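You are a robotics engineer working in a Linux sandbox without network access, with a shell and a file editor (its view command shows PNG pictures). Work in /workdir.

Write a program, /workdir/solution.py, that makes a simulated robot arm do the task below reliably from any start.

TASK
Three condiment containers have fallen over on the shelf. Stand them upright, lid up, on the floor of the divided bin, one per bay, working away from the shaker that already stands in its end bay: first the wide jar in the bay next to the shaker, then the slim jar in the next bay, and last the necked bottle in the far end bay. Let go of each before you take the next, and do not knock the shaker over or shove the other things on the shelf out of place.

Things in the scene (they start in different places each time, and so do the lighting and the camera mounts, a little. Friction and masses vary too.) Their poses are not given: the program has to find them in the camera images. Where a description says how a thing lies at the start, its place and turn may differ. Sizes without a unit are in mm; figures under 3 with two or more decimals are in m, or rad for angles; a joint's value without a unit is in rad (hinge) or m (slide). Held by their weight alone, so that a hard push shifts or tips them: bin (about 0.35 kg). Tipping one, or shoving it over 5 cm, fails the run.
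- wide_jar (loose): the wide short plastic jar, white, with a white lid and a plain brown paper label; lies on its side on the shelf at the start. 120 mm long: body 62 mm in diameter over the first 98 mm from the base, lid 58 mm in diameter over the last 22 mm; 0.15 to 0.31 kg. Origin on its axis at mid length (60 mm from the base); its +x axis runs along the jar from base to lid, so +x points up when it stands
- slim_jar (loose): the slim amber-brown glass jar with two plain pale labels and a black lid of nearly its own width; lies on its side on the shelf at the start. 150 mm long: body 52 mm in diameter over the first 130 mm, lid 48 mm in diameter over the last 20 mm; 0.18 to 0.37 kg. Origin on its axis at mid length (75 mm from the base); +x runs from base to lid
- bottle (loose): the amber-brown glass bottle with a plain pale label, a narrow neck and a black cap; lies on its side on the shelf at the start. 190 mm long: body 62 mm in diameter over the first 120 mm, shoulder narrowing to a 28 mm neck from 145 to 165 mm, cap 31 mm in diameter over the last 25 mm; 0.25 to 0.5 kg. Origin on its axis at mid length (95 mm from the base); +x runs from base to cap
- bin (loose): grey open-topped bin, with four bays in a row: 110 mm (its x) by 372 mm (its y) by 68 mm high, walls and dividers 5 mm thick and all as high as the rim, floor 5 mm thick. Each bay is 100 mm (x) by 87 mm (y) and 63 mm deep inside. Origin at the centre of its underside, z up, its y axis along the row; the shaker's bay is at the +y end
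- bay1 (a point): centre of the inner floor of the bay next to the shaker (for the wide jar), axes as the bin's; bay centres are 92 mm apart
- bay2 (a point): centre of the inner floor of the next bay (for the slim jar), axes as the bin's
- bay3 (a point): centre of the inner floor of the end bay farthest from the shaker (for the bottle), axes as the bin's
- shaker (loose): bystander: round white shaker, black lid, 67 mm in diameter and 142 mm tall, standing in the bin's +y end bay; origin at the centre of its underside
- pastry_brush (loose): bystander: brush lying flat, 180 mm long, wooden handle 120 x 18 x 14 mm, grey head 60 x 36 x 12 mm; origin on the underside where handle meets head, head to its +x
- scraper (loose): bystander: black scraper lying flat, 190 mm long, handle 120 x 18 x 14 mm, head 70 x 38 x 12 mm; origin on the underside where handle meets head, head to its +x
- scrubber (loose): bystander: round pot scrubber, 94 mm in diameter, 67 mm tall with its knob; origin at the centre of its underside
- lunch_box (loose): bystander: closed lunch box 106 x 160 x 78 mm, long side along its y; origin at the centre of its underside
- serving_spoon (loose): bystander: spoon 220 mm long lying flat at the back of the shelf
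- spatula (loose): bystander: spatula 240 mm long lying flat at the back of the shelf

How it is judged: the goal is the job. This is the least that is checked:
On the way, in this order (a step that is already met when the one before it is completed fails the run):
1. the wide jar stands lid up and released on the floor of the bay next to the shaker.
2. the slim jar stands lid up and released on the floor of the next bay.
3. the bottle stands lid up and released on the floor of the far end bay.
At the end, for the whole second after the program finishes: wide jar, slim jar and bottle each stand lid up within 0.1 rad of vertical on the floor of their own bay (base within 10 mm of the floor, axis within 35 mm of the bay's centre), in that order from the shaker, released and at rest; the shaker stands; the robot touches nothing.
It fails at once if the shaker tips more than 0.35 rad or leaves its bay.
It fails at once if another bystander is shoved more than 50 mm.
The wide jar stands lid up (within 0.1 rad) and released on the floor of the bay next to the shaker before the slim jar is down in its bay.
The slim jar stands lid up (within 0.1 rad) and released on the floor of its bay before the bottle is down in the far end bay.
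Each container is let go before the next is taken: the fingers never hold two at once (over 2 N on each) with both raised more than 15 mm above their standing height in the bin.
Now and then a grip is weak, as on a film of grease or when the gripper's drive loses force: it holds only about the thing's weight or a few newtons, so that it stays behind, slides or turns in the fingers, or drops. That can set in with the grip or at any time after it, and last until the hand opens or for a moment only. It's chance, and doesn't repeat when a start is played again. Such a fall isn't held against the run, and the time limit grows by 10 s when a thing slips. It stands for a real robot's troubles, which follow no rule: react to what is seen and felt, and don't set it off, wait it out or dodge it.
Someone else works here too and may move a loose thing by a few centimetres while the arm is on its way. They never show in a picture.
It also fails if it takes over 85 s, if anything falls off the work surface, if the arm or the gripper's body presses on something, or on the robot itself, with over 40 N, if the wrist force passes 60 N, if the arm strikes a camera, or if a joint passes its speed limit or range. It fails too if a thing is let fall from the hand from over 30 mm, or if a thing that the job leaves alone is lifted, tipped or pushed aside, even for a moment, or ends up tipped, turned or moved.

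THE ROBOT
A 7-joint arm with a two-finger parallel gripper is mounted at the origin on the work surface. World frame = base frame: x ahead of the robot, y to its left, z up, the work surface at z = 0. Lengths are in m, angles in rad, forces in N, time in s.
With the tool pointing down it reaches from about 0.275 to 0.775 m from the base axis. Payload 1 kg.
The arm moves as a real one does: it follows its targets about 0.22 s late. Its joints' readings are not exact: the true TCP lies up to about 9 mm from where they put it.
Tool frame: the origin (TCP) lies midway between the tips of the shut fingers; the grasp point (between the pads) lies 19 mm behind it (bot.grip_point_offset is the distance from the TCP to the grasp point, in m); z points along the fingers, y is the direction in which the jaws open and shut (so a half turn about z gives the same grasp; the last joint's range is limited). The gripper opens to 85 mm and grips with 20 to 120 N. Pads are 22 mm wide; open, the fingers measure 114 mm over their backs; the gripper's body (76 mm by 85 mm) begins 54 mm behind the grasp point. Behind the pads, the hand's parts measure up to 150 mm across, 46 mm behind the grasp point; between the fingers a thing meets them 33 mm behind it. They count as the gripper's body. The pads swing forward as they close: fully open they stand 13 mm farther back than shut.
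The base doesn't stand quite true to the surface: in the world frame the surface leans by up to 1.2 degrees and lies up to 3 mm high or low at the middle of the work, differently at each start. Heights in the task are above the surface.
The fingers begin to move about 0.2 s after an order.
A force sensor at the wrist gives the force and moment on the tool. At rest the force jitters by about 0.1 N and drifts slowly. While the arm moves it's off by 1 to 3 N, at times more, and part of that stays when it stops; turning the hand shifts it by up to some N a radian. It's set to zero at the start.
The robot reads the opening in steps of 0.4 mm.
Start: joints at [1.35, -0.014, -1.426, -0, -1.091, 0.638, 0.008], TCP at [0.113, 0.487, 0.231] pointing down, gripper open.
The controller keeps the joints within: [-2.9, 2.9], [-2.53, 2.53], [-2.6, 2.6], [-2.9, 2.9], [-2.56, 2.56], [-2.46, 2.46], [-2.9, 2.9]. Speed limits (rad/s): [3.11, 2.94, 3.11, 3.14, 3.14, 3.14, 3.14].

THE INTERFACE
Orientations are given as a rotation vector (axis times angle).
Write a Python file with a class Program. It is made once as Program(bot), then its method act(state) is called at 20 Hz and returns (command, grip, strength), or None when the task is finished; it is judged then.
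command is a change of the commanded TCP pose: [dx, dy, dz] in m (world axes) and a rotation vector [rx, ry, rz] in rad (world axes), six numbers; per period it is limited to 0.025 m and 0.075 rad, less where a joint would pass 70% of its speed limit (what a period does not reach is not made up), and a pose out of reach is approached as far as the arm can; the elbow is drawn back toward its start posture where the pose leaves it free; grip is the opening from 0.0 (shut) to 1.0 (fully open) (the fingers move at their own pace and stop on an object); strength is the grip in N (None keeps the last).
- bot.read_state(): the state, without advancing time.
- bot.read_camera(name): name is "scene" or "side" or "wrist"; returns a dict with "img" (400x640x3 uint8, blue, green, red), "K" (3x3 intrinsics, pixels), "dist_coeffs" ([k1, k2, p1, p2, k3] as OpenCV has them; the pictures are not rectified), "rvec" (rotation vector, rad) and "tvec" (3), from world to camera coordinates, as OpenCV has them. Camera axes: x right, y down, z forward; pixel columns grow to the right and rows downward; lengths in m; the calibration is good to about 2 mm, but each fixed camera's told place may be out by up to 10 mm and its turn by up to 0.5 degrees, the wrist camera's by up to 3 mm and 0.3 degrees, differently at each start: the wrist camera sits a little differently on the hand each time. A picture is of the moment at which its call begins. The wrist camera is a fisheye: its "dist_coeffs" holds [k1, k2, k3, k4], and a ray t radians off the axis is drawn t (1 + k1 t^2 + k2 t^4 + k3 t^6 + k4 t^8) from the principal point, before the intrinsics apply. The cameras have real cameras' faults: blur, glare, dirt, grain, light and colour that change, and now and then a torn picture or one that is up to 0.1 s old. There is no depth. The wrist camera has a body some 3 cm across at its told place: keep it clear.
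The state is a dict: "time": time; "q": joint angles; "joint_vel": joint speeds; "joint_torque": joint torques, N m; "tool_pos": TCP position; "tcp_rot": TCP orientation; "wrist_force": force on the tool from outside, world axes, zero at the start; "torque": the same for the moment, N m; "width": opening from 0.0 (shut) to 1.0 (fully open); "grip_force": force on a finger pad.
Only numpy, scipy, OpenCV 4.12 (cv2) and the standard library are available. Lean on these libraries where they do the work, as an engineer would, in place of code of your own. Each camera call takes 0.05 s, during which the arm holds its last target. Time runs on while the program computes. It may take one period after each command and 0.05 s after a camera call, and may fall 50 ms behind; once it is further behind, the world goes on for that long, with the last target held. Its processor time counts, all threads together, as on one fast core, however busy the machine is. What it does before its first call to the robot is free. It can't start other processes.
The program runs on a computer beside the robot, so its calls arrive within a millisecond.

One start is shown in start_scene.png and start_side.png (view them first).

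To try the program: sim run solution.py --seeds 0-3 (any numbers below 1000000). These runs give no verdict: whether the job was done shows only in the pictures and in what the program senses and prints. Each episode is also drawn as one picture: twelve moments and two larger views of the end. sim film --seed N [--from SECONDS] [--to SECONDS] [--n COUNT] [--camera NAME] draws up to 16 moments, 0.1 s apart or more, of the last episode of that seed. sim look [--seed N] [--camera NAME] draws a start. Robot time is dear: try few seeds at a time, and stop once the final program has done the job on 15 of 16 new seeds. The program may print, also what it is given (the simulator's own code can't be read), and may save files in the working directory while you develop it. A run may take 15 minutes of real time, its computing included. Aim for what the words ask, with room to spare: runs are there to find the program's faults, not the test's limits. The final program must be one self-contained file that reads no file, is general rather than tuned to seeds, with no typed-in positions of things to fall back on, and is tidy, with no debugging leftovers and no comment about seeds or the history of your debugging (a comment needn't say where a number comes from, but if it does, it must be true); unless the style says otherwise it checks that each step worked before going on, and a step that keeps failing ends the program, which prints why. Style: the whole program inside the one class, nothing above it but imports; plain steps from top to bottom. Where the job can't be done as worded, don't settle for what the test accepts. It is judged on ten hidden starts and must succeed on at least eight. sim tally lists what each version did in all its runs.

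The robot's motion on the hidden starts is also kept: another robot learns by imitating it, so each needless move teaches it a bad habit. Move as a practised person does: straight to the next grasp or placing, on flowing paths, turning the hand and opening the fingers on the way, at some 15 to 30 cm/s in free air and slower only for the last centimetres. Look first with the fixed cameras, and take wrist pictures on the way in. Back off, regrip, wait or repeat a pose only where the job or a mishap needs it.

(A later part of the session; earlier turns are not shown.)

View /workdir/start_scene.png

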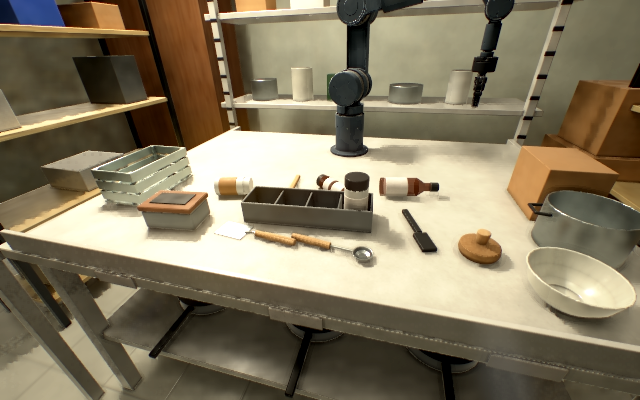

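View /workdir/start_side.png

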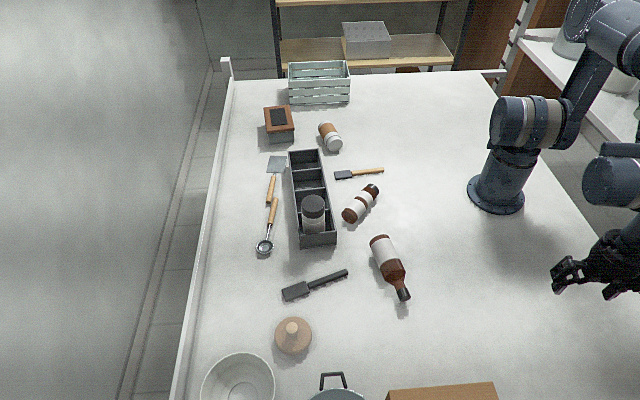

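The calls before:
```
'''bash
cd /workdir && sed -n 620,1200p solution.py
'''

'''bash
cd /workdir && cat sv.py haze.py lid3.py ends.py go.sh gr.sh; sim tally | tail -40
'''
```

```text
        return self.solve_joints(poses, q, 8, .5)

    def solve_joints(self, poses, q, rounds, homing):
        """Newton steps from rows of joint angles toward the poses, drawing the free elbow toward its start."""
        for _ in range(rounds):
            origins, rot, jacobian = self.kinematics(q)
            turn = Rotation.from_matrix(self.rotation(poses) @ rot.transpose(0, 2, 1)).as_rotvec()
            pull = homing * (self.home - q)[..., None]
            error = np.c_[poses[:, :3] - origins[:, -1], turn][..., None] - jacobian @ pull
            transposed = jacobian.transpose(0, 2, 1)
            step = (pull + transposed @ np.linalg.solve(jacobian @ transposed + 1e-4 * np.eye(6), error))[..., 0]
            q += step / np.maximum(1, np.abs(step).max(1, keepdims=True) / .5)
        return q

    # ------------------------------------------------------------------ keeping track of things

    def in_wrist_view(self, thing):
        to_hand = Rotation.from_rotvec(self.state["tcp_rot"]).inv()
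        x, y, z = to_hand.apply(self.centre(thing) - self.state["tool_pos"]) - self.WRIST_CAMERA
        return -.7 * z < x < z and abs(y) < z

    def track(self, thing, view):
        """Update a resting thing's pose from a wrist picture. The middle one of three sightings counts."""
        start = thing.sightings[-1] if thing.sightings else thing
        seen = self.locate(thing, [view], start, (.01, .01, .008, .01, .01, .1), thing.good_share)
        if seen.share < .4 or seen.score < .9 and thing is not self.bin:
            return
        seen.time = view.time
        thing.sightings = [old for old in thing.sightings[-2:] if view.time - old.time < 1] + [seen]
        long_axis = 2 if thing.boxes is None else 1
        marks = np.array([np.r_[s.pos, s.pos + .1 * s.rot[:, long_axis]] for s in thing.sightings])
        apart = np.linalg.norm(marks[:, None] - marks, axis=2).sum(1) - 1e-4 * np.arange(len(marks))
        thing.pos, thing.rot = thing.sightings[apart.argmin()].pos, thing.sightings[apart.argmin()].rot
        if thing in self.containers and abs(thing.rot[2, 2]) < .05 and thing.pos[2] < thing.radius + .03:
            self.shelf_level = thing.pos[2] - thing.radius

    def locate_again(self, thing, views):
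        """Update a resting thing's pose from both fixed cameras at once, which also gives its height."""
        before = thing.pos, thing.rot
        if self.fit(thing, views, self.others(thing), (.015, .015, .01, .005, .005, .05), 2)[0] < .5:
            thing.pos, thing.rot = before

    def settled(self, thing):
        """Whether the last two sightings are fresh and agree with the pose in use."""
        recent = thing.sightings[-2:]
        return (len(recent) == 2 and self.state["time"] - recent[-1].time < .6
                and all(np.linalg.norm(seen.pos - thing.pos) < .009 for seen in recent))

    def remember_hold(self, thing, view):
        """A container's pose in the hand, with the pixels that it covers in a wrist picture and their colours."""
        held = self.in_hand(thing, view.state)
        held.pixels = self.project(view, self.facing_side(thing, view, np.arange(.002, thing.length, .002)))
        held.pale, held.brown = self.colours(view, held.pixels)
        return held

    def still_held(self, held, view):
        """Whether the labels' edges are where they were in the wrist picture, to which a held thing is fixed."""
        pale, brown = self.colours(view, held.pixels)
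        return (pale & held.brown | brown & held.pale).sum() < 40

    def colours(self, view, pixels):
        """Which pixels are clearly pale, and which are clearly brown."""
        brightness, redness = self.sample(view.looks, pixels).T
        bright, black = np.percentile(brightness, 90), view.looks[::8, ::8, 0].min()
        lit = brightness >= max(bright - .8, .6 * bright + .4 * black)
        redness = redness - np.percentile(redness[lit], 15)
        return lit & (redness < .15), redness > .5

    def facing_side(self, thing, view, heights):
        """Nine rows of points, at the given heights, on the side of a container that faces a camera."""
        eye = (view.eye - thing.pos) @ thing.rot
        visible = np.arccos(min(1, thing.radius / np.hypot(*eye[:2])))
        turns = np.arctan2(eye[1], eye[0]) + np.linspace(-.75, .75, 9)[:, None] * visible
        radii = np.interp(heights, *thing.profile) - .0005
        points = np.stack(np.broadcast_arrays(radii * np.cos(turns), radii * np.sin(turns), heights), -1)
        return points @ thing.rot.T + thing.pos

    def line_up(self, thing, held, view, fixes):
        """Correct the bin's place by where a fixed camera sees the carried container relative to it.

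        That cancels the errors of both the camera and the arm. Each camera counts across its line of sight only,
        and with the middle one of three places, since a picture may be old or torn."""
        self.put_in_hand(thing, held, view.state)
        before = self.bin.pos
        if not self.register(view):
            return
        if self.bin.pos is not before:
            fixes.update(side=[], scene=[])
        seen = self.locate(thing, [view], thing, (.008, .008, .008, .03, .03, .03), .6)
        expected = thing.pos + .02 * thing.rot[:, 2]
        miss = seen.pos + .02 * seen.rot[:, 2] - expected
        if seen.share < (.35 if np.linalg.norm(miss) < .008 else .52):
            return
        across = np.cross(expected - view.eye, self.UP)
        axes = np.array([across, np.cross(across, expected - view.eye)])
        axes *= np.array([[1], [.3]]) / np.linalg.norm(axes, axis=1, keepdims=True)
        fix = SimpleNamespace(axes=axes, place=self.bin.pos - miss, before=self.bin.pos)
        fixes[view.camera] = fixes[view.camera][-2:] + [fix]
        rows, values = [.05 * np.eye(3)], [np.zeros(3)]
        for recent in filter(None, fixes.values()):
            places = np.array([recent[0].before] + [old.place for old in recent])[-3:]
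            rows.append(recent[-1].axes)
            values.append(np.median((places - self.bin.pos) @ recent[-1].axes.T, 0))
        shift = np.linalg.lstsq(np.concatenate(rows), np.concatenate(values))[0]
        self.bin.pos = self.bin.pos + shift
        for camera in fixes:
            self.camera_shift[camera] += shift

    def cameras_lined_up(self, fixes):
        """How many cameras have two fixes among their last three that agree with the bin's place."""
        return sum(sum(abs(fix.axes[0] @ (fix.place - self.bin.pos)) < .0045 for fix in recent) > 1
                   for recent in fixes.values())

    def in_hand(self, thing, state):
        """A container's base and axis in the tool frame, where the jaws centre it."""
        to_hand = Rotation.from_rotvec(state["tcp_rot"]).inv()
        axis = to_hand.apply(thing.rot[:, 2]) * (1, 0, 1)
        return SimpleNamespace(base=to_hand.apply(thing.pos - state["tool_pos"]) * (1, 0, 1),
                               axis=axis / np.linalg.norm(axis))

    def put_in_hand(self, thing, held, state):
        hand = Rotation.from_rotvec(state["tcp_rot"])
        thing.pos = hand.apply(held.base) + state["tool_pos"]
        thing.rot = (hand * Rotation.align_vectors(held.axis, self.UP)[0]).as_matrix()

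    def find_lid(self, views, belief=0.):
        """Swap the wide jar's ends if its shading and its edges, added to an earlier belief, say so."""
        shading = self.lid_by_shading(views[0]) + .2 * self.lid_by_shading(views[1])
        if belief + shading + 1.5 * self.lid_by_edges(views) < 0:
            self.wide.pos, self.wide.rot = self.ends_swapped()

    def ends_swapped(self):
        """The wide jar's pose the other way round, with its label where it is."""
        return self.wide.pos + .088 * self.wide.rot[:, 2], self.wide.rot * (-1, 1, -1)

    def lid_by_edges(self, views):
        """How much more of the wide jar's edges is found as it is thought to lie than the other way round."""
        jar, spread = self.wide, (.006, .006, .006, .02, .02, .05)
        as_thought, swapped = (self.refine(jar, views, self.others(jar), pos + rot @ jar.centre, rot, spread).share
                               for pos, rot in ((jar.pos, jar.rot), self.ends_swapped()))
        return as_thought - swapped

    def lid_by_shading(self, view):
        """Positive if the wide jar's white lid is at the end where it is thought to be.

        A cylinder's shading is the same all along its axis, so it goes on far past the label at the lid end only."""
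        jar = self.wide
        beyond = np.array([[.037, .039, .041], [.048, .050, .051], [.060, .063, .066], [.068, .070, .072]])
        points = self.facing_side(jar, view, .044 + np.array([beyond, -beyond]).ravel())
        if self.in_sight(view, points.reshape(-1, 3), self.others(jar)).mean() < .9:
            return 0.
        seen = np.log(self.sample(view.image, self.project(view, points)).reshape(9, 2, 4, 3, 3).mean(3))
        at_lid, at_base = np.abs(seen[:, :, 1:] - seen[:, :, :1]).mean((0, 2, 3))
        return (at_base - at_lid) / (at_base + at_lid + .02)

    def register(self, view):
        """Shift a fixed camera so that it sees the bin where that is known to be, or follow a bin that was moved."""
        usual = self.bin_share.get(view.camera)
        seen = self.locate(self.bin, [view], self.bin, (.01, .01, .005, .003, .003, .03), .8 * (usual or 0))
        if seen.share < max(.3, .7 * self.bin_share.setdefault(view.camera, seen.share)):
            return False
        shift = self.bin.pos - seen.pos
        if usual and np.linalg.norm(shift) > .015:
            self.bin.pos, self.bin.rot, self.bin.sightings = seen.pos, seen.rot, []
        else:
            self.camera_shift[view.camera] += shift
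            view.eye += shift
            self.bin.rot = Rotation.from_matrix([self.bin.rot, seen.rot]).mean().as_matrix()
        return True

    # ------------------------------------------------------------------ finding things in pictures

    def fixed_views(self):
        return [self.take_picture("side"), self.take_picture("scene")]

    def take_picture(self, camera):
        """A picture with its looks, its camera and the spheres of the robot that may hide things in it."""
        state = self.bot.read_state()
        shot = self.bot.read_camera(camera)
        rot = Rotation.from_rotvec(shot["rvec"]).as_matrix()
        image = cv2.GaussianBlur(np.float32(shot["img"]), (0, 0), .7)
        image += 3 + .1 * np.percentile(image[100:300:8, 160:480:8], 75)
        looks = cv2.GaussianBlur(cv2.transform(cv2.log(image), self.TO_LOOK), (0, 0), 1.5 if camera == "wrist" else .7)
        hand = self.hand_spheres(self.FULL_OPENING * min(state["width"], 1))[:-1]
        hand[:, :3] = Rotation.from_rotvec(state["tcp_rot"]).apply(hand[:, :3]) + state["tool_pos"]
        joints = self.kinematics(np.array([state["q"]]))[0][0]
        arm = np.linspace(joints[:5], joints[1:6], 5).reshape(-1, 3)
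        hand = np.r_[hand, np.c_[arm, np.full(len(arm), .06)]]
        return SimpleNamespace(camera=camera, time=state["time"], state=state, image=image, looks=looks, hand=hand,
                               K=np.array(shot["K"]), lens=np.array(shot["dist_coeffs"]), rot=rot,
                               eye=self.camera_shift[camera] - rot.T @ np.array(shot["tvec"]))

    def find_at_start(self, thing, views, harder):
        """Give a thing its best pose on the shelf. Returns whether that fits well enough.

        The side camera has the better view, but a smudge may hide a thing from it, so a harder look tries both."""
        rest = (thing.radius, self.LYING) if thing in self.containers else (thing.centre[2], np.eye(3))
        like_spatula = thing in (self.brush, self.scraper) and self.bin in self.things
        farthest = self.bin.pos[0] if like_spatula else .82
        if harder:
            rivals = [self.find(thing, some, *rest, farthest) for some in (views[:1], views[1:], views[::-1])]
            found = max((self.refine(thing, views, self.things, rival.pos + rival.rot @ thing.centre, rival.rot,
                                     self.ON_SHELF) for rival in rivals), key=lambda result: result.score)
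        else:
            found = self.find(thing, views if thing in (self.bin, self.wide) else views[:1], *rest, farthest)
        thing.pos, thing.rot = found.pos, found.rot
        if thing is self.bin and found.share > .25:
            found = self.count_bays(views)
        return found.share > (.3 if harder else thing.plain_share)

    def find(self, thing, views, height, rot, farthest=.82):
        """Search the whole work area for a thing that rests with its centre at a height."""
        step = max(.014, thing.reach / 9)
        grid = np.mgrid[.2:farthest:step, -.52:.52:step, height:height + 1][..., 0].transpose(1, 2, 0)
        seen = self.sample(cv2.blur(views[0].looks, (3, 3)), self.project(views[0], grid))
        seen -= median_filter(seen, (15, 15, 1), mode="nearest")
        salience = seen @ np.float32((-.3, 1) if thing.looks[..., 1].std() > .03 else (-1, 0))
        salience = cv2.dilate(salience, cv2.getStructuringElement(cv2.MORPH_ELLIPSE, (5, 5)))
        grid = grid[salience >= np.percentile(salience, 78)]
        turns = 1 if thing.boxes is None and abs(rot[2, 2]) > .99 else 20 if thing.reach < .15 else 32
        rots = Rotation.from_rotvec(np.arange(turns)[:, None] * 2 * np.pi / turns * self.UP).as_matrix() @ rot
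        return max((self.refine(thing, views, self.others(thing), *guess, self.ON_SHELF)
                    for guess in self.search(thing, views, *self.combine(grid, rots), 5)), key=lambda r: r.score)

    def count_bays(self, views):
        """The bays look alike, so try the bin at other places along its row and the other way round."""
        bin_, spread = self.bin, (.012, .012, .004, .005, .005, .05)
        for shifts in ((0, -.092, -.046, .046, .092), (0, -.023, .023)):
            best = max((self.refine(bin_, views, self.things, centre, bin_.rot, spread)
                        for centre in self.centre(bin_) + np.outer(shifts, bin_.rot[:, 1])), key=lambda r: r.share)
            bin_.pos, bin_.rot = best.pos, best.rot
        turned = self.refine(bin_, views, self.things, self.centre(bin_), bin_.rot * (-1, -1, 1), spread)
        best = max(best, turned, key=lambda result: result.score + result.share)
        bin_.pos, bin_.rot = best.pos, best.rot
        self.bin_share = {}
        for view in views:
            self.register(view)
        return best

    def locate(self, thing, views, start, spread, good_share):
        """Fit a thing from a start pose, and search the surroundings if that fit is not good."""
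        centre, others = start.pos + start.rot @ thing.centre, self.others(thing)
        results = [self.refine(thing, views, others, centre, start.rot, spread)]
        if results[0].share < good_share:
            grid = centre + np.mgrid[-.06:.061:.012, -.06:.061:.012, 0:1].reshape(3, -1).T
            rots = Rotation.from_rotvec(np.linspace(-.04, .04, 7)[:, None] / thing.reach * self.UP).as_matrix()
< truncated lines 247-318 >
...read) ** -2.)
        for window in np.geomspace(reach * thing.reach / 10, .002, 2 + reach):
            centre = self.centre(thing)
            rows = np.concatenate([self.measure_edges(thing, view, others, window) for view in views])
            if len(rows) < 20:
                return 0., len(rows)
            jacobian, (error, strength, worth) = rows[:, :6], rows[:, 6:].T
            tolerance = np.maximum(.4 * window * np.linalg.norm(jacobian[:, :3], axis=1), .7)
            change = np.zeros(6)
            for scale in (3, 2, 1, 1):
                weight = strength * worth / (1 + ((error - jacobian @ change) / (scale * tolerance)) ** 2) ** 2 / 4
                change = np.linalg.solve((jacobian.T * weight) @ jacobian + firmness,
                                         jacobian.T @ (weight * error) - firmness @ total)
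            total += change
            thing.rot = Rotation.from_rotvec(change[3:]).as_matrix() @ thing.rot
            thing.pos = centre + change[:3] - thing.rot @ thing.centre
        return np.average(strength * (np.abs(error - jacobian @ change) < 1.7 * tolerance), weights=worth), len(rows)

    def measure_edges(self, thing, view, others, window):
        """Look across each visible edge for the step in look that it should show.

        One row per edge point: pixels moved per pose change (6), pixels off, strength, worth."""
        points, tangent, across, step = self.visible_edges(thing, view, others)
        if not len(points):
            return np.empty((0, 9))
        pixels = self.project(view, points)
        slopes = (self.project(view, points[:, None] + 1e-4 * np.eye(3)) - pixels[:, None]) / 1e-4
        along = np.einsum("ni,nij->nj", tangent, slopes)
        along /= np.linalg.norm(along, axis=1, keepdims=True)
        normal = along[:, ::-1] * (1, -1)
        normal *= np.sign(np.einsum("ni,nij,nj->n", across, slopes, normal))[:, None]
        gain = np.einsum("nij,nj->ni", slopes, normal)

        window = np.maximum(window * np.linalg.norm(gain, axis=1), 1.5)
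        half = int(min(window.max() * 1.5, 36)) + 3
        offsets = np.arange(-half, half + 1.)
        line = pixels[:, None] + offsets[:, None] * normal[:, None]
        profile = sum(self.sample(view.image, line + shift * along[:, None]) for shift in (-1.5, 0, 1.5))
        contrast = (profile[:, 2:] - profile[:, :-2]) / cv2.blur(profile, (9, 1))[:, 1:-1] @ self.TO_LOOK.T
        size = np.linalg.norm(step, axis=1, keepdims=True)
        expected = np.einsum("nij,nj->ni", contrast, step / (size + 1e-9))
        response = np.where(size > .2, expected, np.abs(contrast[..., 0]))
        peaks = (response[:, 1:-1] >= response[:, :-2]) & (response[:, 1:-1] >= response[:, 2:])
        merit = peaks * np.sqrt(np.maximum(response[:, 1:-1], 0)) * np.exp(-.5 * (offsets[2:-2] / window[:, None]) ** 2)
        i = merit.argmax(1)
        a, b, c = (response[np.arange(len(i)), i + j] for j in range(3))
        error = offsets[i + 2] + np.clip(.5 * (a - c) / (a - 2 * b + c - 1e-9), -.5, .5)
        strength = np.clip(b / .12, 0, 1) * (merit.max(1) > 0)
        return np.c_[gain, np.cross(points - self.centre(thing), gain), error, strength, np.where(size > .2, 1, .5)]

    def visible_edges(self, thing, view, others):
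        """The edge points that the camera should see, their tangents, directions across and steps in look."""
        point, tangent, left, right, left_look, right_look, behind = thing.edges
        ray = (view.eye - thing.pos) @ thing.rot - point
        ray /= np.linalg.norm(ray, axis=1, keepdims=True)
        sees_left, sees_right = (left * ray).sum(1) > 0, (right * ray).sum(1) > 0
        step = np.where(sees_left[:, None], left_look, behind) - np.where(sees_right[:, None], right_look, behind)
        keep = np.flatnonzero(((sees_left != sees_right) | (sees_left & step.any(1)))
                              & (np.abs((tangent * ray).sum(1)) < .97))
        point = point @ thing.rot.T + thing.pos
        keep = keep[self.in_sight(view, point[keep], others, thing)]
        return point[keep], tangent[keep] @ thing.rot.T, np.cross(ray[keep], tangent[keep]) @ thing.rot.T, step[keep]

    def in_sight(self, view, points, others, own=None):
        """Which points are inside the picture and hidden neither by a thing nor by the hand."""
        depth = np.linalg.norm(view.eye - points, axis=1, keepdims=True)
        ray = (view.eye - points) / depth
        trace = points[:, None] + ray[:, None] * np.minimum(np.geomspace(.006, .3, 14), depth)[..., None]
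        clear = (np.abs(self.project(view, points) - (320, 200)) < (290, 192)).all(1)
        if own is not None:
            clear &= self.distance(own, trace).min(1) > -.001
        for other in others:
            offset = self.centre(other) - points
            near = clear & ((offset ** 2).sum(1) - (offset * ray).sum(1) ** 2 < other.reach ** 2)
            if near.any():
                clear[near] = self.distance(other, trace[near]).min(1) > .002
        centres = view.hand[:, :3] - view.eye
        along = np.clip(-ray @ centres.T, 0, depth)
        miss = (centres ** 2).sum(1) + 2 * along * (ray @ centres.T) + along ** 2
        return clear & (miss > (view.hand[:, 3] + .003) ** 2).all(1)

    def project(self, view, points):
        """Pixels of world points."""
        x, y, z = view.rot.astype(points.dtype) @ (points.reshape(-1, 3) - view.eye.astype(points.dtype)).T
        x, y = x / np.maximum(z, 1e-4), y / np.maximum(z, 1e-4)
        if view.camera == "wrist":
            pixels = cv2.fisheye.distortPoints(np.stack([x, y], -1)[None], view.K, view.lens)
        else:  # the radial terms only: cv2.projectPoints is too slow for the search
            k, K, s = view.lens.tolist(), view.K.tolist(), np.minimum(x * x + y * y, 2)
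            scale = 1 + s * (k[0] + s * (k[1] + s * k[4]))
            pixels = np.stack([K[0][0] * scale * x + K[0][2], K[1][1] * scale * y + K[1][2]], -1)
        return pixels.reshape(*points.shape[:-1], 2)

    def sample(self, image, pixels):
        return cv2.remap(image, np.float32(pixels), None, cv2.INTER_LINEAR, borderMode=cv2.BORDER_REPLICATE)

    # ------------------------------------------------------------------ shapes

    def make_things(self):
        k = np.arange(400) + .5
        z, turn = 1 - k / 200, k * np.pi * (3 - np.sqrt(5))
        self.directions = np.c_[np.sqrt(1 - z * z) * np.cos(turn), np.sqrt(1 - z * z) * np.sin(turn), z]
        W, P, A, B, G = self.WHITE, self.PAPER, self.AMBER, self.BLACK, self.GREY
        self.wide = self.round_thing("wide jar", [
            (0, 31, W), (14, 31.3, P), (74, 31.3, W), (97, 31, G), (98, 29, W), (120, 29, W)])
        self.slim = self.round_thing("slim jar", [
            (0, 26, A), (12, 26.3, W), (60, 26.3, A), (73, 26.3, W), (105, 26.3, A), (130, 26, A), (130, 24, B),
            (150, 24, B)])
        self.bottle = self.round_thing("bottle", [
            (0, 31, A), (12, 31.3, W), (85, 31.3, A), (120, 31, A), (145, 14, A), (165, 14, B), (165, 15.5, B),
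            (190, 15.5, B)])
        self.scrubber = self.round_thing("scrubber", [(0, 47, P), (20, 47, P), (34, 28, P), (34, 13, P), (67, 13, P)])
        bays = [((0, y, 34), (100, 87, 68)) for y in (-138, -46, 46, 138)]
        shaker = [((0, 138, 90), (66, 66, 44), W, W), ((0, 138, 130), (66, 66, 36), B, B)]
        self.bin = self.box_thing("bin", [((0, 0, 34), (110, 372, 68), self.RIM, G)], bays, shaker)
        self.brush = self.box_thing("brush", [((-60, 0, 7), (120, 18, 14), P, P), ((30, 0, 6), (60, 36, 12), G, G)])
        self.scraper = self.box_thing("scraper", [((-60, 0, 7), (120, 18, 14), B, B), ((35, 0, 6), (70, 38, 12), B, B)])
        self.lunch_box = self.box_thing("lunch box", [
            ((0, 0, 31), (96, 150, 62), G, G), ((0, 0, 69), (106, 160, 14), P, P), ((0, 0, 77), (55, 105, 2), B, B)])
        self.containers = [self.wide, self.slim, self.bottle]
        self.wide.grip_heights = (.086, .091)
        self.slim.grip_heights = (.100, .090, .114)
        self.bottle.grip_heights = (.104, .095, .111)
        self.bin.good_share = self.scrubber.good_share = 0.
        self.bin.plain_share, self.wide.plain_share, self.scrubber.plain_share = .5, .55, .3

    def round_thing(self, name, rows):
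        """A solid of revolution about its z axis, from rows of (height, radius, look from there on) in mm."""
        z = np.array([0] + [row[0] for row in rows] + [rows[-1][0]]) / 1000
        r = np.array([0] + [row[1] for row in rows] + [0]) / 1000
        looks = [rows[0][2]] + [row[2] for row in rows]
        length = np.hypot(np.diff(z), np.diff(r))
        edges, step = [], np.pi / 12

        def point(i, turn, u=0.):
            radius = r[i] + u * (r[i + 1] - r[i])
            return np.array([radius * np.cos(turn), radius * np.sin(turn), z[i] + u * (z[i + 1] - z[i])])

        def normal(i, turn):
            rise = z[i + 1] - z[i]
            return np.array([rise * np.cos(turn), rise * np.sin(turn), r[i] - r[i + 1]]) / length[i]

        for turn in np.arange(24) * step:
            for i in range(1, len(looks)):
                edges.append((point(i, turn), (-np.sin(turn), np.cos(turn), 0), normal(i, turn), normal(i - 1, turn),
                              looks[i], looks[i - 1], self.SHELF))
                count = round((z[i + 1] - z[i]) / .008)
                for u in (np.arange(count) + .5) / max(count, 1):
                    edges.append((point(i, turn, u), (point(i, turn, 1) - point(i, turn)) / length[i],
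                                  normal(i, turn - step / 2), normal(i, turn + step / 2), looks[i], looks[i],
                                  self.SHELF))
        return self.make_thing(name, edges, lambda p: np.array(looks)[np.searchsorted(z[1:-1], p[..., 2])],
                               profile=(z[1:-1], r[1:-1]), radius=r[1], length=z[-1], boxes=None)

    def box_thing(self, name, boxes, hollows=(), contents=()):
        """Boxes (centre, size, top look, side look) in mm, with open-topped hollows and contents that have no edges."""
        edges = []

        def add_edge(centre, size, a, b, sign, *looks):
            along = np.cross(a, b)
            count = int(np.ceil(abs(along @ size) / 14))
            for u in (np.arange(count) + .5) / count - .5:
                edges.append(((centre + (a / 2 + b / 2 + u * along) * size) / 1000, sign * along, a, sign * b, *looks))

        for side in np.array([(1., 0, 0), (0, 1, 0), (-1, 0, 0), (0, -1, 0)]):
            for centre, size, top_look, side_look in boxes:
                add_edge(centre, size, self.UP, side, 1, top_look, side_look, self.SHELF)
                add_edge(centre, size, -self.UP, side, 1, side_look, side_look, self.SHELF)
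                add_edge(centre, size, np.cross(self.UP, side), side, 1, side_look, side_look, self.SHELF)
            for centre, size in hollows:
                add_edge(centre, size, self.UP, side, -1, self.RIM, self.HOLLOW, self.HOLLOW)
        boxes = [*boxes, *contents]
        solids = np.array([box[:2] for box in boxes]) / 1000

        def look_at(p):
            nearest = (np.abs(p[..., None, :] - solids[:, 0]) - solids[:, 1] / 2).max(-1).argmin(-1)
            return np.array([box[3] for box in boxes])[nearest]

        return self.make_thing(name, edges, look_at, boxes=solids)

    def make_thing(self, name, edges, look_at, **shape):
        """An edge point is (point, tangent, left normal, right normal, left look, right look, look behind)."""
        thing = self.Thing(name=name, pos=np.zeros(3), rot=np.eye(3), sightings=[], **shape)
        thing.good_share = thing.plain_share = .6  # of its edges: to be tracked without a search, to be found at once
        thing.edges = [np.array(column, float) for column in zip(*edges)]
        low, high = thing.edges[0].min(0), thing.edges[0].max(0)
        if thing.boxes is not None:
            high[2] = (thing.boxes[:, 0, 2] + thing.boxes[:, 1, 2] / 2).max()
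        thing.centre = (low + high) / 2
        thing.reach = np.linalg.norm(thing.edges[0] - thing.centre, axis=1).max()

        # One template per direction of view, by ray casting: spots on the thing and in a halo around it.
        toward = self.directions[:, None]
        spots = self.rng.uniform(low - .012, high + .012, (len(toward), 300, 3)) + 2 * thing.reach * toward
        nearest, gap = spots.copy(), np.ones(spots.shape[:2])
        for _ in range(24):
            ahead = self.distance(thing, spots)
            closer = (ahead < gap) & (gap > .001)
            nearest[closer], gap[closer] = spots[closer], ahead[closer]
            spots -= toward * np.maximum(.9 * ahead, .003)[..., None]
        usable = np.argsort((gap > .001) & (np.abs(gap - .009) > .007), axis=1, kind="stable")[:, :self.PROBES, None]
        nearest, gap = np.take_along_axis(nearest, usable, 1), np.take_along_axis(gap[..., None], usable, 1)
        looks = np.where(gap > .001, self.SHELF, look_at(nearest))
        looks -= looks.mean(1, keepdims=True)
        thing.spots = np.float32(nearest - thing.centre)
        thing.looks = np.float32(looks / np.sqrt((looks ** 2).sum((1, 2), keepdims=True) + 1e-6))
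        return thing

    def centre(self, thing):
        return thing.pos + thing.rot @ thing.centre

    def distance(self, thing, points):
        """Signed distance from world points to a thing."""
        x, y, z = np.moveaxis((points - thing.pos) @ thing.rot, -1, 0)
        if thing.boxes is None:
            parts = [(np.hypot(x, y) - np.interp(z, *thing.profile), np.abs(z - thing.length / 2) - thing.length / 2)]
        else:
            parts = [[np.abs(p - c) - s / 2 for p, c, s in zip((x, y, z), *box)] for box in thing.boxes]
        return np.min([np.sqrt((np.maximum(gaps, 0) ** 2).sum(0)) + np.minimum(np.max(gaps, 0), 0)
                       for gaps in parts], 0)

    def hand_spheres(self, opening):
        """The hand as spheres (x, y, z, radius) in the tool frame; the last is the wrist camera."""
        w = opening / 2
        z = -.1017 + np.sqrt(.0575 ** 2 - (w - .0055) ** 2)
        rods = [((.005, w + .006, z + .039, .0065), (.005, w + .007, z + .008, .0075), 4),      # pad
                ((.007, w + .010, z, .008), (.007, w + .025, z - .007, .008), 2),               # knuckle
                ((.007, w + .025, z - .018, .009), (.007, .060, -.112, .011), 3),               # outer link
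                ((.013, w + .005, z - .003, .007), (.013, .020, -.094, .007), 4),               # inner link
                ((.011, .020, -.106, .020), (.013, .016, -.150, .027), 3)]                      # body
        quarter = np.concatenate([np.linspace(*rod) for rod in rods])
        wrist = [(0, 0, -.19, .045), (0, 0, -.24, .05), (0, 0, -.312, .08), (*self.WRIST_CAMERA, .02)]
        return np.concatenate([quarter * (sx, sy, 1, 1) for sx in (1, -1) for sy in (1, -1)] + [wrist])
```

```text
from off import *
import sys
ims=[]
for sd in sys.argv[1:]:
    P=mk(pickle.load(open('data/s_%s.pkl'%sd,'rb'))); o=P.refine; of=P.find_at_start
    def rf(t,v,*a):
        r=o(t,v,*a)
        if t in (P.bin,P.bottle,P.wide) and not getattr(P,'q',0): print('   ',t.name,len(v),r.pos,r.rot[:2,1 if t is P.bin else 2],round(r.share,2),round(r.score,2))
        return r
    def fs(t,v):
        r=of(t,v)
        if not getattr(P,'q',0): print(sd,t.name,t.pos,round(r,2))
        if r<.45 and t in (P.bin,*P.containers): P.q=1
        return r
    P.refine=rf; P.find_at_start=fs
    try: P.survey()
    except P.Mishap as e: print(e)
    al=[t for t in (P.lunch_box,P.bin,P.scrubber,*P.containers,P.brush,P.scraper) if t.pos.any()]
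    ims.append(np.hstack([draw(P,P.take_picture('side'),al,2.4)[200:960,500:1200],draw(P,P.take_picture('scene'),al,2.4)[100:860,150:1350]]))
cv2.imwrite('m.png',np.vstack(ims))
from off import *
import multiprocessing as mp, sys, copy
NAMES=['lunch_box','bin','scrubber','bottle','slim','wide','brush','scraper']
def marks(P):
    o={}
    for n in NAMES:
        t=getattr(P,n); ax=t.rot[:,2] if t.boxes is None else t.rot[:,1]
        o[n]=(P.centre(t).copy(),ax.copy())
    return o
def smudge(d,cam,u,rad,al,rng):
    d=dict(d); s=dict(d[cam]); im=np.float32(s['img']); y,x=np.mgrid[:400,:640]
    a=(al*np.exp(-(((x-u[0])**2+(y-u[1])**2)/rad**2)**1.5))[...,None]
    s['img']=np.uint8(np.clip(im*(1-a)+a*cv2.GaussianBlur(im,(0,0),30)+a*rng.normal(0,2,im.shape),0,255)); d[cam]=s; return d
def one(f):
    d=pickle.load(open(f,'rb')); P=mk(d); t0=time.process_time()
    try: P.survey()
    except P.Mishap as e: return f,None,[]
    T=time.process_time()-t0; ref=marks(P); V={c:P.take_picture(c) for c in ('side','scene')}; rng=np.random.default_rng(int(f.split('_')[1][:-4])); out=[]
    for cam,n in (('side','bin'),('side','bottle'),('side','slim'),('side','wide'),('scene','bin'),('scene','wide')):
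        u=P.project(V[cam],ref[n][0])+rng.normal(0,12,2); Q=mk(smudge(d,cam,u,rng.uniform(55,85),rng.uniform(.65,.85),rng))
        try:
            Q.survey(); m=marks(Q); bad=[]
            for k in NAMES:
                e=np.linalg.norm((m[k][0]-ref[k][0])[:2]); c=m[k][1]@ref[k][1]
                if k=='wide' and e<.06 and c<-.9: bad.append('LID')
                elif e>(.02 if k=='bin' else .04) or (c if k in('bin','bottle','slim','wide') else abs(c))<.9: bad.append(k)
        except Q.Mishap as e: bad=['STOP']
        out.append((cam+':'+n,bad))
    return f,T,out
if __name__=='__main__':
    mk(pickle.load(open('data/s_00.pkl','rb'))); import collections; C=collections.defaultdict(collections.Counter); Ts=[]
    with mp.get_context('fork').Pool(4) as p:
        for f,T,out in p.map(one,sorted(glob.glob('data/s_*'))):
            if T is None: print('clean picture stops',f); continue
            Ts.append(T)
            for k,b in out: C[k].update(b); C[k]['n']+=1
    for k,v in C.items(): print(k,dict(v))
    print('time',np.mean(Ts),np.max(Ts))
from off import *
import multiprocessing as mp
def one(f):
    P=mk(pickle.load(open(f,'rb')))
    try: P.survey()
    except P.Mishap as e: return f+str(e),None
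    j=P.wide; V=P.fixed_views(); s=f[-7:-4]+' y %.2f az %.1f'%(P.centre(j)[1],np.arctan2(j.rot[1,2],j.rot[0,2])); sp=(.006,.006,.004,.005,.005,.08); ims=[]; keep=j.pos,j.rot
    for v in V:
        j.pos,j.rot=keep; a=P.refine(j,[v],P.others(j),P.centre(j),j.rot,sp); pos,rot=P.ends_swapped(); b=P.refine(j,[v],P.others(j),pos+rot@j.centre,rot,sp)
        s+=' | shade %+.2f share %+.2f look %+.2f'%(P.lid_by_shading(v),a.share-b.share,a.score-a.share-b.score+b.share)
        j.pos,j.rot=a.pos,a.rot; s+=' own %+.2f'%P.lid_by_shading(v); j.pos,j.rot=keep
        u=np.int32(P.project(v,P.centre(j))); im=cv2.resize(np.uint8(np.clip(v.image[u[1]-26:u[1]+26,u[0]-30:u[0]+30]*200/np.percentile(v.image[u[1]-26:u[1]+26,u[0]-30:u[0]+30],90),0,255)),None,fx=2.2,fy=2.2,interpolation=cv2.INTER_CUBIC)
        q=(P.project(v,j.pos+.14*j.rot[:,2])-u+(30,26))*2.2; cv2.circle(im,tuple(np.int32(q)),3,(0,0,255),-1); ims.append(im)
    im=np.hstack(ims); cv2.putText(im,f[-7:-4],(2,14),0,.5,(255,0,0),2)
    return s,im
mk(pickle.load(open('data/s_00.pkl','rb')))
with mp.get_context('fork').Pool(4) as p: r=p.map(one,sorted(glob.glob('data/s_*')))
for s,_ in r: print(s)
ims=[i for _,i in r if i is not None]
while len(ims)%7: ims.append(ims[0]*0)
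cv2.imwrite('m.png',np.vstack([np.hstack(ims[i:i+7]) for i in range(0,len(ims),7)]))
import cv2,glob,sys,numpy as np
ims=[]
for s in sys.argv[1:]:
    f=sorted(glob.glob('pics/film_*_%s.png'%s),key=lambda x:int(x.split('_')[1]))[-1]; im=cv2.imread(f)
    a=cv2.resize(im[450:675,900:1200][60:190,30:270],None,fx=2.5,fy=2.5,interpolation=cv2.INTER_CUBIC); b=cv2.resize(im[700:1125,700:1060],(275,325))
    c=np.hstack([a,b]); cv2.putText(c,s,(3,22),0,.8,(0,255,255),2); ims.append(c)
while len(ims)%2: ims.append(ims[0]*0)
cv2.imwrite('m.png',np.vstack([np.hstack(ims[i:i+2]) for i in range(0,len(ims),2)]))
#!/bin/bash
# usage: go.sh seed...   (EXTRA=file appends an emulation)
cd /workdir; mkdir -p runs; cat solution.py devtail.py $EXTRA > dev.py
for s in "$@"; do rm -f runs/new.log*; sim run dev.py --seeds $s; cat runs/new.log* > runs/$s.log; rm -f runs/new.log*; done
for s in "$@"; do sim run grab.py --seeds $s >/dev/null; mv data/g_*.pkl data/s_$s.pkl; done
versions 1-8: 70 runs
version 9, dev.py: 1 runs, on seeds 13; peak wrist force 20 N, highest fall 54 mm, largest shift of a thing to be left alone 0 mm
version 10, dev.py: 1 runs, on seeds 14; peak wrist force 50 N, highest fall 78 mm, largest shift of a thing to be left alone 36 mm
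version 11, dev.py: 1 runs, on seeds 14; peak wrist force 19 N, highest fall 76 mm, largest shift of a thing to be left alone 3 mm
version 12, dev.py: 4 runs, on seeds 15-18; peak wrist force 29 N, highest fall 0 mm, largest shift of a thing to be left alone 0 mm
version 13, dev.py: 4 runs, on seeds 19-22; peak wrist force 22 N, highest fall 0 mm, largest shift of a thing to be left alone 0 mm
version 14, dev.py: 1 runs, on seeds 23; peak wrist force 29 N, highest fall 0 mm, largest shift of a thing to be left alone 0 mm
version 15, dev.py: 1 runs, on seeds 24; peak wrist force 40 N, highest fall 0 mm, largest shift of a thing to be left alone 0 mm
version 16, solution.py: 8 runs, on seeds 100-107; peak wrist force 56 N, highest fall 0 mm, largest shift of a thing to be left alone 9 mm
version 17, dev.py: 1 runs, on seeds 105; peak wrist force 16 N, highest fall 0 mm, largest shift of a thing to be left alone 0 mm
version 18, dev.py: 1 runs, on seeds 105; peak wrist force 19 N, highest fall 0 mm, largest shift of a thing to be left alone 0 mm
version 19, solution.py: 12 runs, on seeds 200-211; peak wrist force 29 N, highest fall 0 mm, largest shift of a thing to be left alone 1 mm
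version 20, dev.py: 2 runs, on seeds 205,207; peak wrist force 24 N, highest fall 0 mm, largest shift of a thing to be left alone 0 mm
The program as it stands hasn't run.
```

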